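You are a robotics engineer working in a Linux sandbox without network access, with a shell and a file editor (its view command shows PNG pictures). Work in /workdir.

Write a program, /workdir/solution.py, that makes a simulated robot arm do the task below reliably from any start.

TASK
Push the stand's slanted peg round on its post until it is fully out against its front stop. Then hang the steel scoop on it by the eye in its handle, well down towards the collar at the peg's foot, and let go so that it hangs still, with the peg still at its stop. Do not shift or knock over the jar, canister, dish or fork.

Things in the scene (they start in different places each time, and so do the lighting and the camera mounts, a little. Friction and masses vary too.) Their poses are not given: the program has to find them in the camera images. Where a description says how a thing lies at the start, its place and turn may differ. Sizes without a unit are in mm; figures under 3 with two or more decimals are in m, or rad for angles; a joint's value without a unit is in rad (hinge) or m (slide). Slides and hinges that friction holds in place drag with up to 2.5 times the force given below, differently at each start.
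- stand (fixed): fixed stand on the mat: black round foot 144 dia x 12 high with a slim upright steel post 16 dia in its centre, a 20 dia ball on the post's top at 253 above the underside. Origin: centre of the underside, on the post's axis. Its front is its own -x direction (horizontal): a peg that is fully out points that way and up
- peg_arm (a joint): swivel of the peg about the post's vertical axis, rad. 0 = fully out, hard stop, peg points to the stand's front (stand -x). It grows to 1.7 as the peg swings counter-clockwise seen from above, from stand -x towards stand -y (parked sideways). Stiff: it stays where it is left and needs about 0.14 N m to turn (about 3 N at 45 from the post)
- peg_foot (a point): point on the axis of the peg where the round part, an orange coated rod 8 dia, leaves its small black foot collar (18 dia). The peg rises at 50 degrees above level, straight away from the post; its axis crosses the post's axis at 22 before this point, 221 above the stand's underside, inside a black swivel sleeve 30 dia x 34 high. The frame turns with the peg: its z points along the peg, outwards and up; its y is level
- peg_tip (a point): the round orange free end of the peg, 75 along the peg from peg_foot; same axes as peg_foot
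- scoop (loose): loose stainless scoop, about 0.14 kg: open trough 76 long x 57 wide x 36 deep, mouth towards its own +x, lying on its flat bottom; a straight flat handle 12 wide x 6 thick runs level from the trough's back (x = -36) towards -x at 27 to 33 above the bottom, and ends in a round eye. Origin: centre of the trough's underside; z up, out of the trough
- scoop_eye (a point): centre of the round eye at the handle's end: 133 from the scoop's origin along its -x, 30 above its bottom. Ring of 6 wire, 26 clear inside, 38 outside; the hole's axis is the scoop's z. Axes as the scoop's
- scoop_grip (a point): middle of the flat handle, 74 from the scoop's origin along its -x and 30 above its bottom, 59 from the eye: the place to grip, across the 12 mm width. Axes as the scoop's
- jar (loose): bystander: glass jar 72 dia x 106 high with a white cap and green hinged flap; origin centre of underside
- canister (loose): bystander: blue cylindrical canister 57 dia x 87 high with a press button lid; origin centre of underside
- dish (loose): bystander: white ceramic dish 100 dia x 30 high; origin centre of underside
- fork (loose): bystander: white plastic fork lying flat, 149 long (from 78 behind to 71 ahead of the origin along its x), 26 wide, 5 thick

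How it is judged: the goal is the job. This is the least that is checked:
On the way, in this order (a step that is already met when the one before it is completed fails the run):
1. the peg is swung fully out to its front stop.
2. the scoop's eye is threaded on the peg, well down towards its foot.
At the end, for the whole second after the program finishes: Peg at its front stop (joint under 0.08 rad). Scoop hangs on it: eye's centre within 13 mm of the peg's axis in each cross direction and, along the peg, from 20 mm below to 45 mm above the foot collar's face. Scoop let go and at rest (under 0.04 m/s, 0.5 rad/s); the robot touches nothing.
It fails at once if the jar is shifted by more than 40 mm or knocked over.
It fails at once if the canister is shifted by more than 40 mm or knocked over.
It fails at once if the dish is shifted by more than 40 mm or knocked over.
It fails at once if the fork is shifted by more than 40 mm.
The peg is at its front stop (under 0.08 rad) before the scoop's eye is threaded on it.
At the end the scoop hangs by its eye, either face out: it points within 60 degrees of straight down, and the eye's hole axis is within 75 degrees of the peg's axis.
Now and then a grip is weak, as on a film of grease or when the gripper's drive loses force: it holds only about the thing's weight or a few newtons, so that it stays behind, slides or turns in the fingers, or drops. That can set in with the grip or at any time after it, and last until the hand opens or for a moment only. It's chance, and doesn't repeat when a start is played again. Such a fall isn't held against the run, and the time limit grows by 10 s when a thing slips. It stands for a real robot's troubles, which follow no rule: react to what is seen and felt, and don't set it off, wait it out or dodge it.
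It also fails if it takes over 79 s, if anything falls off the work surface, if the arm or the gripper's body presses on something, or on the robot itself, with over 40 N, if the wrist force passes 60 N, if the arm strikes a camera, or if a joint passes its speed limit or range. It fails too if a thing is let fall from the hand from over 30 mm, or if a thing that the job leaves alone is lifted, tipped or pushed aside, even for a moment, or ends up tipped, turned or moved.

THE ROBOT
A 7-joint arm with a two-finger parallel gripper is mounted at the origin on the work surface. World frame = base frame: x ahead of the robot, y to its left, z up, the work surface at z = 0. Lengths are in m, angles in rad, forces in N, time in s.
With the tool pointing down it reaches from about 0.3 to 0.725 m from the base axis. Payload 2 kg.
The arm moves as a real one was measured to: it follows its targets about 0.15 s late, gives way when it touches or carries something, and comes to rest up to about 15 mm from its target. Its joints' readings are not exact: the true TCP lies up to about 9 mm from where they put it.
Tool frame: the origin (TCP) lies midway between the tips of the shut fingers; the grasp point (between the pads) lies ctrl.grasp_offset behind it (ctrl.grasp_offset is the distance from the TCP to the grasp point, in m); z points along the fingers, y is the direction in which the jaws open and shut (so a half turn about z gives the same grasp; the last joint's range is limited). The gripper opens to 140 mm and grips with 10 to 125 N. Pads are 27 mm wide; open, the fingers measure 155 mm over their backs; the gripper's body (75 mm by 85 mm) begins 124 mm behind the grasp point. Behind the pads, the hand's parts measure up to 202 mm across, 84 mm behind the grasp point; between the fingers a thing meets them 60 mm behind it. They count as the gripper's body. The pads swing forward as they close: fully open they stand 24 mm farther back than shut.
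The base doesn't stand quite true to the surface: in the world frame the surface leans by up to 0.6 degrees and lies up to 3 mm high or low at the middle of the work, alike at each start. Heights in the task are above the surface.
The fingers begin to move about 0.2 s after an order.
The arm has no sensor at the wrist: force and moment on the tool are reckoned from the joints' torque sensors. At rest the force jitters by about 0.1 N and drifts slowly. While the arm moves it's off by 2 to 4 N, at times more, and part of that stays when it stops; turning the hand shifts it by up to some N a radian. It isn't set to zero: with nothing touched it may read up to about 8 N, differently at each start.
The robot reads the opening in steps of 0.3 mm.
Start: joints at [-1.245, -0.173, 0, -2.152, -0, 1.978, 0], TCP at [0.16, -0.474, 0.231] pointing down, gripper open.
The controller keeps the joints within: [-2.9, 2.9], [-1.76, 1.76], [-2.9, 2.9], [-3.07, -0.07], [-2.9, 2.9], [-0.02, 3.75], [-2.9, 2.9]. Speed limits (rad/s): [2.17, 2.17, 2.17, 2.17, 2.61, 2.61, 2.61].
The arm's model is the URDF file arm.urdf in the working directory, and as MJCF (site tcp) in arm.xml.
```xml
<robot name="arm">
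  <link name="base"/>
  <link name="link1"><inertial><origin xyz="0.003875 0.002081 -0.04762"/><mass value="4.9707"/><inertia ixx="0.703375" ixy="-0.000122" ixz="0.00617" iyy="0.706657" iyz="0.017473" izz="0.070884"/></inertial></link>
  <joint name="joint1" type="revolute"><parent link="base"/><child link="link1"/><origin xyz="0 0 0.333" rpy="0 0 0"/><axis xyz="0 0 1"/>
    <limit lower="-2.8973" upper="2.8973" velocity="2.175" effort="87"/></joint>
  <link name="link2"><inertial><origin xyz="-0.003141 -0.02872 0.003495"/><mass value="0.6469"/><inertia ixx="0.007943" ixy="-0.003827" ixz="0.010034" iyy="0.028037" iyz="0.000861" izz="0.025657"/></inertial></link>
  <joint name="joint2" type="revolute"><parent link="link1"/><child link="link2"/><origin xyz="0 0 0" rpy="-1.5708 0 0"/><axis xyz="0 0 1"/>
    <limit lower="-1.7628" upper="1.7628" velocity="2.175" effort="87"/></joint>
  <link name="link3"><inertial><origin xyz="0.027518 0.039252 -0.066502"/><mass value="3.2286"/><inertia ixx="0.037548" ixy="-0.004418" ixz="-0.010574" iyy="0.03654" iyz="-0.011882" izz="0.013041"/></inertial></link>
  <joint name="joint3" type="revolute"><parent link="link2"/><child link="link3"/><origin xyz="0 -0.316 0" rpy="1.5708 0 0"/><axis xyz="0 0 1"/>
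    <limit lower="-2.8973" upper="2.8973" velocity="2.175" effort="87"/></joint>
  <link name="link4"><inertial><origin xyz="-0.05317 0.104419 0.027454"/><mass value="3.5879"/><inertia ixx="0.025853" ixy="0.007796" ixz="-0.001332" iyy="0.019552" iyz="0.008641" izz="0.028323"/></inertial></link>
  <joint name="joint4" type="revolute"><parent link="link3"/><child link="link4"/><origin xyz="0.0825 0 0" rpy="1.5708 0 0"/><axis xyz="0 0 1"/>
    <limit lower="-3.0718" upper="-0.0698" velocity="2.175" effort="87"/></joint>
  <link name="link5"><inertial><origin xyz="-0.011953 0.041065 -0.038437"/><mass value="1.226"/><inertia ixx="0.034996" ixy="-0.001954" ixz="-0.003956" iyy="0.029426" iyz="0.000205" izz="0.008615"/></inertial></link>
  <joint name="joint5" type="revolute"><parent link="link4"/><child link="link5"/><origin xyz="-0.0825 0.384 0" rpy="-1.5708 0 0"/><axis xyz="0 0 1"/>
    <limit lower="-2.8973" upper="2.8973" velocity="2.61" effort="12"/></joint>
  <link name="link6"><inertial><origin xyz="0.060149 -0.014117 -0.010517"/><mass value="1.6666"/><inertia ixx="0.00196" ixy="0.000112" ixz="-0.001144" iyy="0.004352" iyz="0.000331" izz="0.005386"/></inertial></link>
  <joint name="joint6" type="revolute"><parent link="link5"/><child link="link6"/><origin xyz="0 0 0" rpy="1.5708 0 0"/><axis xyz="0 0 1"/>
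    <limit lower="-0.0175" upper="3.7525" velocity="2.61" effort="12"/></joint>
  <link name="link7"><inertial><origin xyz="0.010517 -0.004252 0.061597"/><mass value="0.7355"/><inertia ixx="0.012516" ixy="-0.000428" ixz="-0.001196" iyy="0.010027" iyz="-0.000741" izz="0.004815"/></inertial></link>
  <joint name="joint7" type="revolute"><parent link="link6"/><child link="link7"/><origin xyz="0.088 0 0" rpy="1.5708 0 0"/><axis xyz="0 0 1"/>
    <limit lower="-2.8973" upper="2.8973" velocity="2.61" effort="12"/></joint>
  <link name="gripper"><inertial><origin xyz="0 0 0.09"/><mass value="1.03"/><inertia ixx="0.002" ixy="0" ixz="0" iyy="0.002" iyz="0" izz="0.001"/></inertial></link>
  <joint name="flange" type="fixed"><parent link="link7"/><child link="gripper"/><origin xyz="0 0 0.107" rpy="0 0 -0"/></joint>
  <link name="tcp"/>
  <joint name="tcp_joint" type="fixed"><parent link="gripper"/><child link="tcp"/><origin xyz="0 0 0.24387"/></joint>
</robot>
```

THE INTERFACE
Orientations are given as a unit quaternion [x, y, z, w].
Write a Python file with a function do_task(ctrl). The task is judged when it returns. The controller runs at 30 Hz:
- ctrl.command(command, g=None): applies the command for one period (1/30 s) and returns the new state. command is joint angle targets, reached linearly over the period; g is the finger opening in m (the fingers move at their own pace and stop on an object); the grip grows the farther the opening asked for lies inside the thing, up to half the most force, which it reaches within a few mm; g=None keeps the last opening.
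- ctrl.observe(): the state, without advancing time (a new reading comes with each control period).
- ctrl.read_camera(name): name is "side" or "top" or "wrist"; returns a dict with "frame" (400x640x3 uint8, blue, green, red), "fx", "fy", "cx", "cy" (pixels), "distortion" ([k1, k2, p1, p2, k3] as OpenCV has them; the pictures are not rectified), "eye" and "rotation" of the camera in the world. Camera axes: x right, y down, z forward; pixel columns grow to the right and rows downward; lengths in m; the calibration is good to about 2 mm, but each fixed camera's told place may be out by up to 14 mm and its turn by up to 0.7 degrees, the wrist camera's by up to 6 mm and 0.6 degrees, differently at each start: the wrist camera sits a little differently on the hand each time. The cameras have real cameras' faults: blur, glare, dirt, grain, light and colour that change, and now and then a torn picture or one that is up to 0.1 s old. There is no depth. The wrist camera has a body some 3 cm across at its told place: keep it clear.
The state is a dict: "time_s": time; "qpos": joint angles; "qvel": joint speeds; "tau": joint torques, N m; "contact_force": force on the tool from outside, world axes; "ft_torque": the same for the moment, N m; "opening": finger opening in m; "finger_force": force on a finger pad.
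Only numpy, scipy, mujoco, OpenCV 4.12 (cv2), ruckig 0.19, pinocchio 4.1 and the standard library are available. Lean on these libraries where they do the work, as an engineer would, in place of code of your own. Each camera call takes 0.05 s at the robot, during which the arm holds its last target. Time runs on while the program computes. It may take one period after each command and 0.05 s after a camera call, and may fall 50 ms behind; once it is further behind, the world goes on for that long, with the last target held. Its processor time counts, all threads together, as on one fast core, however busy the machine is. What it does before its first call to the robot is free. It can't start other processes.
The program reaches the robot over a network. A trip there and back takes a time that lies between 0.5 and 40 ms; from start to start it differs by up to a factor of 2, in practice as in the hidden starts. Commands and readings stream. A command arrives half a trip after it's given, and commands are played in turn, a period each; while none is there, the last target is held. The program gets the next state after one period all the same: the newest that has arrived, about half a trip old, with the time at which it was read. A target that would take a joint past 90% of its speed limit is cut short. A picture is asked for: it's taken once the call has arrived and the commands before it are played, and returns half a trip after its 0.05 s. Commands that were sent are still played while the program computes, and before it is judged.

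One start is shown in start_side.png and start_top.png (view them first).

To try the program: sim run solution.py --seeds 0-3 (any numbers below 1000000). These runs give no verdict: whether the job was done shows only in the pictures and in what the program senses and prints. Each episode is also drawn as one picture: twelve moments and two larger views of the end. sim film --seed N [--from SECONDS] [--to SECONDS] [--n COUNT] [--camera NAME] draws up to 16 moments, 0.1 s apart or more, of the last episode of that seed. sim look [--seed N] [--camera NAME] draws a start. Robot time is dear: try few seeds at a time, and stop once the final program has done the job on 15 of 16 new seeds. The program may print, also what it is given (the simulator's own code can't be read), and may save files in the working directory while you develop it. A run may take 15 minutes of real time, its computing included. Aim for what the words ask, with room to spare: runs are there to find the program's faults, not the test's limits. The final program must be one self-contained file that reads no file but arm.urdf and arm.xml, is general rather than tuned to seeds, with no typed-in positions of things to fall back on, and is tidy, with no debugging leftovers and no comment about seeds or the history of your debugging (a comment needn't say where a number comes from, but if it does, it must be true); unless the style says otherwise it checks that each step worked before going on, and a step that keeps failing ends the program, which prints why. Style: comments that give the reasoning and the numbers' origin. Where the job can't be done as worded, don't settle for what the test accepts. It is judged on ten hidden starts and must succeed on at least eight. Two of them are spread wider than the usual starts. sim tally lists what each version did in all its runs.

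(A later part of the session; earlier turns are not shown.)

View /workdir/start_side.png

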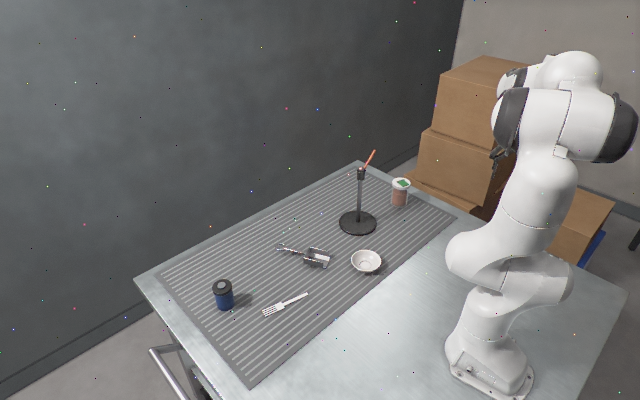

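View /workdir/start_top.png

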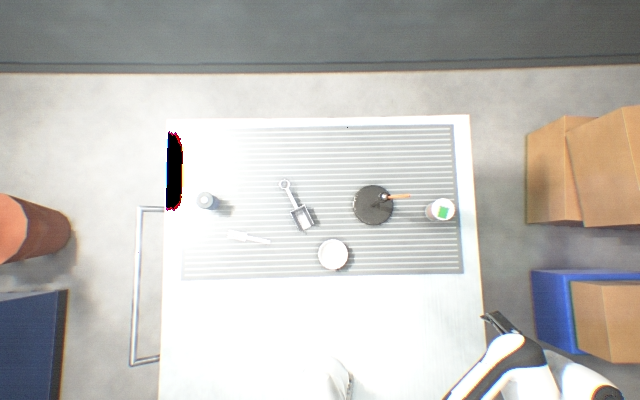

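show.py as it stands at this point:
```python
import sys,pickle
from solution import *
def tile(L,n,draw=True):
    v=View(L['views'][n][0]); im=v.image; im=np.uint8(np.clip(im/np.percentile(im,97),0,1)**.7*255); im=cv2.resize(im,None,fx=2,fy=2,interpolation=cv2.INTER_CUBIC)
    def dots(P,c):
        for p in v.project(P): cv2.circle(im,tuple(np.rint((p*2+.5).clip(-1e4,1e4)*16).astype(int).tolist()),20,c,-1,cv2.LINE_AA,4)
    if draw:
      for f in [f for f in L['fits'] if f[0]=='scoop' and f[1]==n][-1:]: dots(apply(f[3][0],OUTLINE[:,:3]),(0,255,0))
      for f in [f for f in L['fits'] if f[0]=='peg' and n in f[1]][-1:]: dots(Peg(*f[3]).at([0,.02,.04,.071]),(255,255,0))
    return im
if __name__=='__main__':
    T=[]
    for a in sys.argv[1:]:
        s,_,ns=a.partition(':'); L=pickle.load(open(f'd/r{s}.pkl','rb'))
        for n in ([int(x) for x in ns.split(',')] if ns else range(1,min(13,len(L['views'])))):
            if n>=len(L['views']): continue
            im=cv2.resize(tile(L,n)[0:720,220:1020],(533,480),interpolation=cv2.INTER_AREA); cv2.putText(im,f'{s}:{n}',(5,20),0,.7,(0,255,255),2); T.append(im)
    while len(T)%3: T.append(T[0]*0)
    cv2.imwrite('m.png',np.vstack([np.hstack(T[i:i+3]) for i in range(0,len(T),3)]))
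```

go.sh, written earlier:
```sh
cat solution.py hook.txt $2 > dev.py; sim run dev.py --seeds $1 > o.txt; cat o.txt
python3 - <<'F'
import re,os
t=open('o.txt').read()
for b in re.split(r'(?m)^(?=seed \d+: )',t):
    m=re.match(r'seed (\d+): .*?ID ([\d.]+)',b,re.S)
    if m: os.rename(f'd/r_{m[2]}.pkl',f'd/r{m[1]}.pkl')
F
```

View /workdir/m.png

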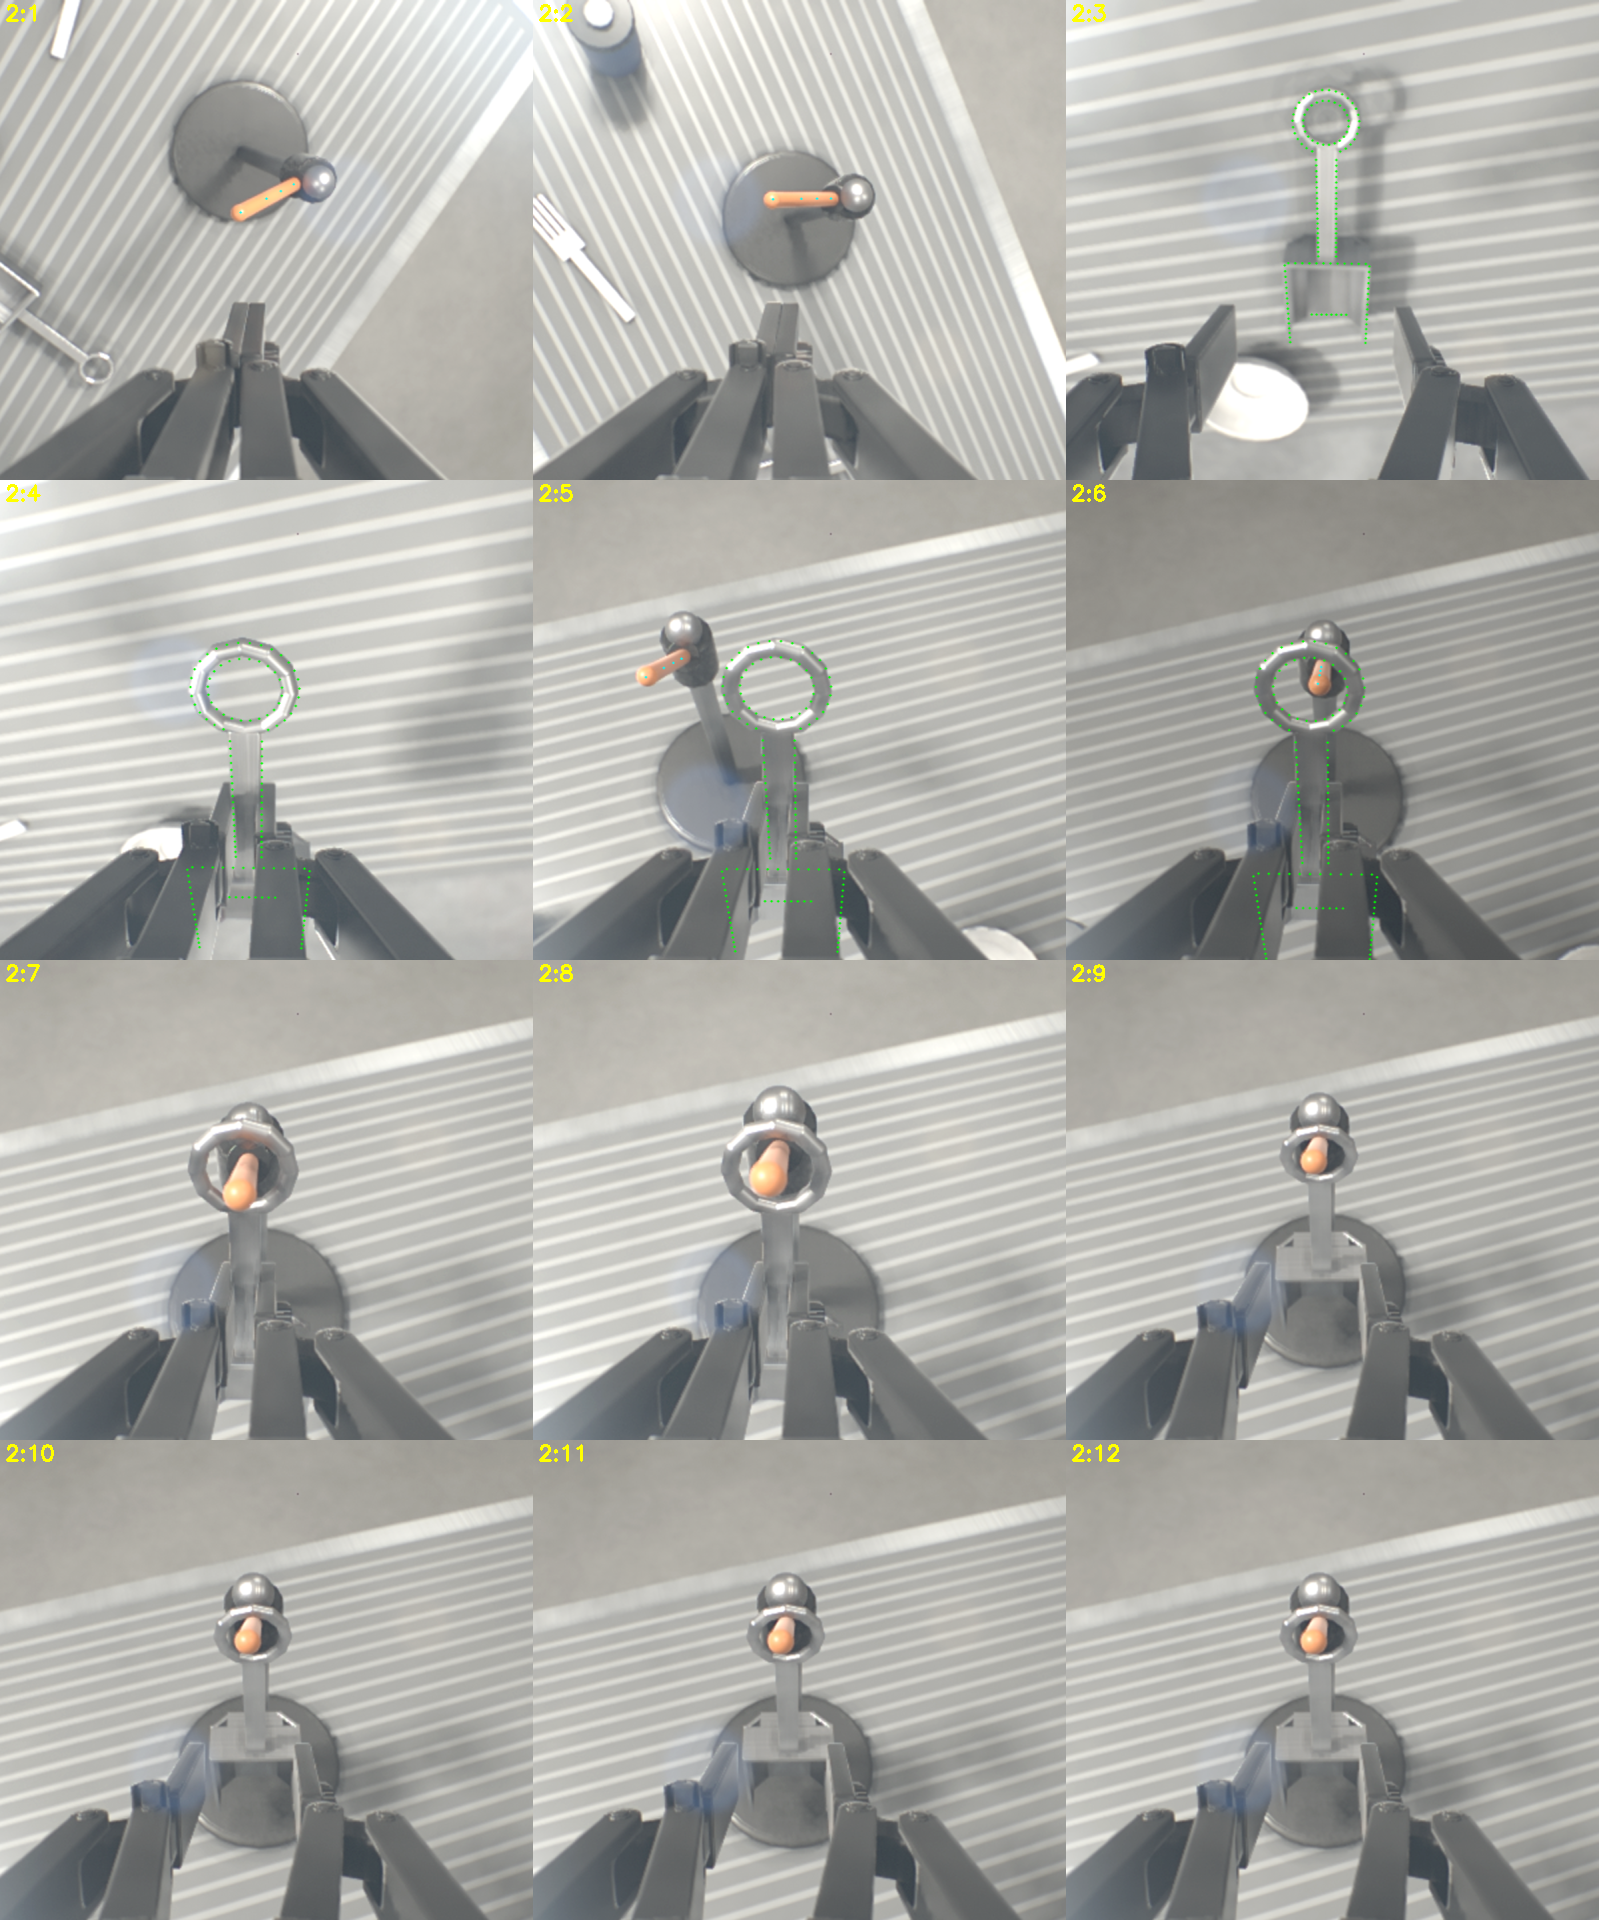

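View /workdir/pics/film_36_2.png

```bash
cd /workdir; bash go.sh 1,8,29,5; python3 show.py 1:2,3,5,6,8,10 8:2,3,5,6,8,10 
```

View /workdir/m.png

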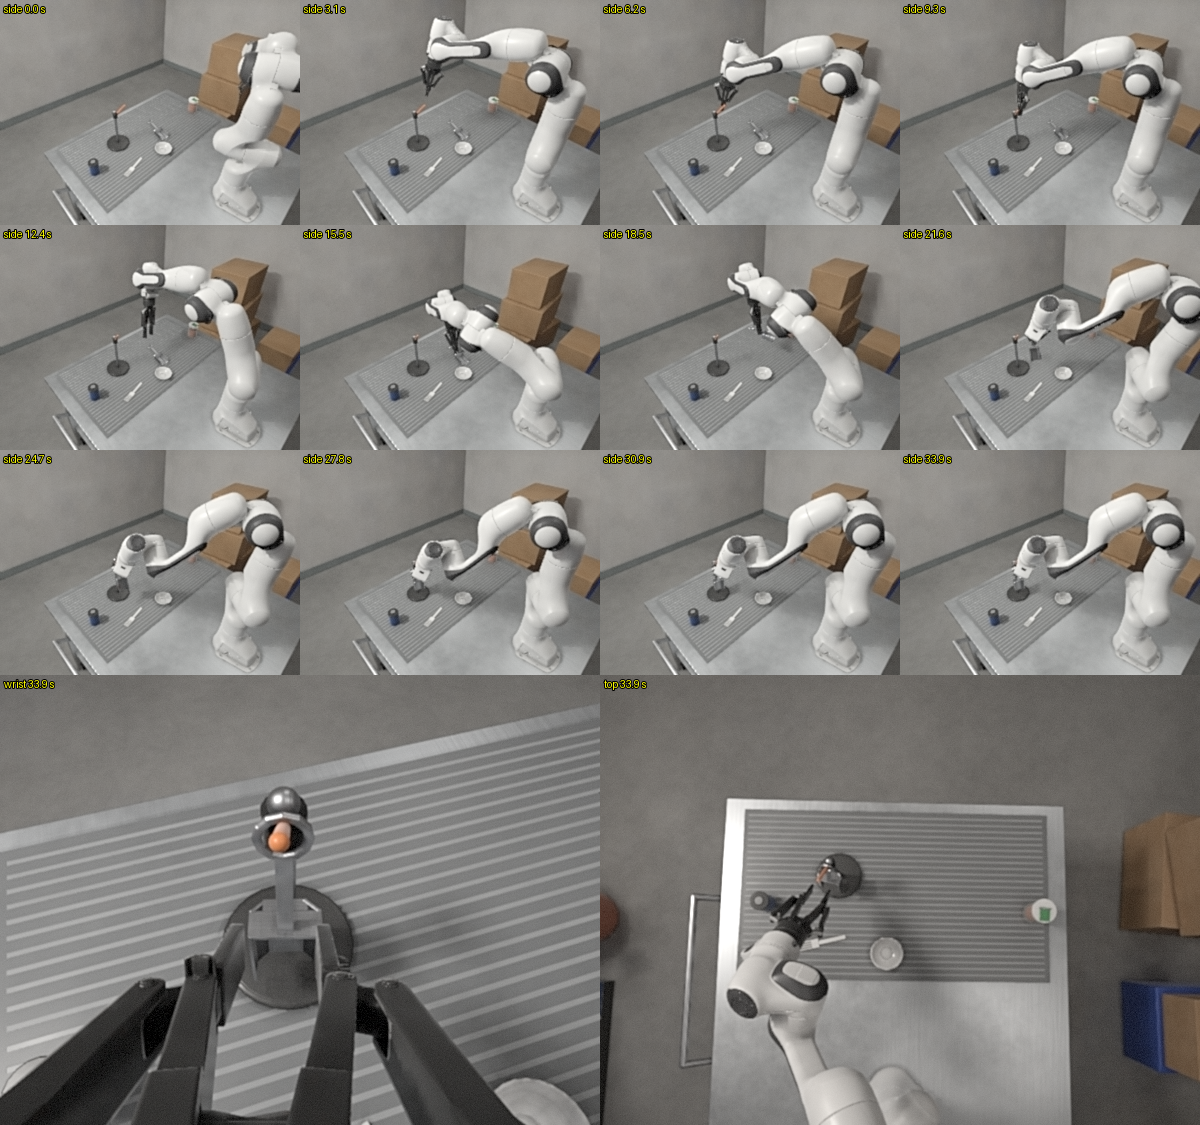

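```text
seed 1: ran (36.89 s, 0.57 s of it while the program computed)
  peaks (forces smoothed over 0.04 s; joint_speed as a share of its limit): {'wrist_N': 14.4, 'joint_speed': 0.64}
  printed:
    top [ 0.632 -0.11   0.221] 4.9218284906240095 0.5094825 0.125
       peg fit [ 0.38 -0.79  2.9  -0.12  2.11] 0.5 [ 0.6473 -0.1417  0.2268] 4.887
       peg fit [-0.34 -0.14 -0.06  0.35  0.24] 0.17 [ 0.6388 -0.1452  0.2267] -2.847
    peg swung 1.45 rad to its stop 0.11
    11.2583
       scoop [0.7188 0.0538 0.03  ] [0.7174 0.0635 0.03  ] 0.62 [0.7189 0.0625 0.0357] 0.8 18.000000000000004 [-0.13  0.86  0.38 -0.9  -0.19  1.41 -2.84]
       held [-0.0005 -0.0033  0.0003] 0.81 0.008764000000000001 62.46209273067507
    19.8333
       hang 1.402546983186894 [-0.88 -0.27  0.22 -2.42  1.12  2.37  1.43] (array([65.,  0.]), np.float64(0.3374602784749401))
       held [ 0.0007 -0.0001  0.0009] 0.78 0.008764000000000001 62.4947457966482
       peg fit [-0.05  1.68 -0.27  0.37 -1.14] 0.29 [ 0.6384 -0.1317  0.2245] -2.842
       miss [-0.0456 -0.0107 -0.0392] 25.4667
       held [ 0.0004 -0.0002 -0.0018] 0.78 0.008764000000000001 62.50190806535102
       peg fit [-0.16  1.61 -0.08  0.9  -0.54] 0.64 [ 0.6375 -0.1323  0.2261] -2.834
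       miss [0.0013 0.0003 0.0011] 26.7
    ID 437.4260
seed 8: ran (36.24 s, 0.59 s of it while the program computed)
  peaks (forces smoothed over 0.04 s; joint_speed as a share of its limit): {'wrist_N': 31.2, 'joint_speed': 0.64}
  printed:
    top [0.484 0.142 0.221] 4.136430327226561 0.5571639 0.125
       peg fit [ 0.06 -0.14  0.39 -0.08  0.46] 0.24 [0.4862 0.1365 0.2218] 4.111
       peg fit [-0.13 -0.08  0.68  0.57  0.67] 0.35 [0.483  0.1344 0.2231] -2.976
    peg swung 0.80 rad to its stop 0.17
    11.8417
       scoop [ 0.66   -0.3026  0.03  ] [ 0.652  -0.2901  0.03  ] 0.56 [ 0.6541 -0.2919  0.0364] 0.74 18.000000000000004 [ 0.01  1.17 -1.26 -0.75  0.98  1.18  2.84]
       held [-0.0008 -0.0014 -0.0004] 0.71 0.009077 61.8669787206818
    18.1667
       hang 2.4713617578151164 [ 0.48 -0.92 -0.01 -2.8   2.62  3.63  0.68] (array([65.,  0.]), np.float64(0.019982164634585686))
       held [ 0.0005 -0.     -0.0001] 0.53 0.009077 61.919069162977394
       peg fit [ 0.42  1.37  0.38  0.63 -0.09] 0.15 [0.4863 0.1454 0.2262] -2.967
       miss [-0.046   0.0004 -0.038 ] 22.975
       held [-0.0004  0.0003  0.0017] 0.62 0.009077 61.90513090623426
       peg fit [ 0.14  1.21  0.66  0.68 -0.47] 0.28 [0.4841 0.1441 0.2284] -2.966
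       miss [0.0006 0.0005 0.0006] 25.6167
    ID 473.3614
seed 29: ran (36.07 s, 1.05 s of it while the program computed)
  peaks (forces smoothed over 0.04 s; joint_speed as a share of its limit): {'wrist_N': 17.18, 'joint_speed': 0.64}
  printed:
    top [0.448 0.166 0.221] 4.34586983746588 0.60644615 0.125
       peg fit [ 0.36 -0.1   0.42 -0.18  0.7 ] 0.28 [0.4625 0.1619 0.2218] 4.293
       peg fit [-0.19 -0.19  0.91  0.26  0.94] 0.42 [0.4579 0.1571 0.2237] -3.323
    peg swung 1.33 rad to its stop 0.08
    11.5
       scoop [ 0.6799 -0.1749  0.03  ] [ 0.664  -0.1777  0.03  ] 0.48 [ 0.6644 -0.1777  0.0373] 0.55 18.000000000000004 [-0.17  0.71 -0.1  -1.11 -0.03  1.52  2.82]
       held [-0.0017  0.0014 -0.0009] 0.54 0.008764000000000001 63.11602623406543
    17.2333
       hang 4.778141951604942 [ 0.95 -0.82  0.1  -2.84 -0.83  1.91 -1.25] (array([ 65., -20.]), np.float64(0.030847636018808355))
       held [-0.     -0.0005  0.0029] 0.67 0.008764000000000001 63.18627607892722
       peg fit [ 0.4   1.58  0.09  0.77 -0.04] 0.35 [0.461  0.1698 0.2244] -3.311
       miss [-0.0461  0.0122 -0.0399] 23.5167
       held [-0.0005  0.0001  0.0008] 0.65 0.008764000000000001 63.15287750141124
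       peg fit [-0.59  1.65  1.13  1.56 -0.18] 0.36 [0.4532 0.1703 0.2327] -3.3
       miss [ 0.0024 -0.001   0.0021] 24.9167
       held [-0.0003  0.      0.0011] 0.61 0.008764000000000001 63.165660133036
       peg fit [-0.71  1.57  1.26  0.74 -0.46] 0.51 [0.4521 0.1697 0.2338] -3.312
       miss [-0.     -0.0008  0.0001] 26.0083
    ID 481.1296
seed 5: ran (37.81 s, 0.58 s of it while the program computed)
  peaks (forces smoothed over 0.04 s; joint_speed as a share of its limit): {'wrist_N': 23.02, 'joint_speed': 0.65}
  printed:
    top [ 0.632 -0.206  0.221] 4.293509959906051 0.44643533 0.125
       peg fit [ 0.12 -0.07  2.64 -0.33  2.46] 0.65 [ 0.6367 -0.2086  0.2263] 4.194
       peg fit [ 0.06 -0.1  -0.04 -0.08  0.32] 0.17 [ 0.6381 -0.211   0.2262] -3.323
    peg swung 1.23 rad to its stop -0.02
    11.525
       scoop [0.7031 0.021  0.03  ] [0.6905 0.0141 0.03  ] 0.59 [0.6943 0.0133 0.0315] 0.81 25.0 [ 0.01  0.89 -0.12 -0.83  0.32  1.34 -2.58]
       held [0.001  0.0044 0.0021] 0.81 0.009077 61.946619795216975
    20.2583
       hang 1.6098939646991024 [-0.78 -0.45  0.33 -2.59  0.77  2.72  2.24] (array([65.,  0.]), np.float64(0.24793303361925112))
       held [ 0.0022 -0.0003 -0.0013] 0.72 0.009077 61.98969774515717
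       peg fit [ 0.48 -0.24  0.18  0.47 -0.36] 0.23 [ 0.642  -0.2129  0.2277] -3.316
       miss [-0.0338  0.0137 -0.0299] 26.4
       held [ 0.0006  0.     -0.0012] 0.74 0.009077 61.94389922044138
       peg fit [ 0.66 -0.14 -0.13  1.   -0.27] 0.6 [ 0.6435 -0.2122  0.2251] -3.308
       miss [-0.0007 -0.0008 -0.0005] 27.5583
    ID 451.5116
seed 1 drawn, picture: /workdir/pics/film_40_1.png
seed 5 drawn, picture: /workdir/pics/film_40_5.png
seed 8 drawn, picture: /workdir/pics/film_40_8.png
seed 29 drawn, picture: /workdir/pics/film_40_29.png
4 run
```

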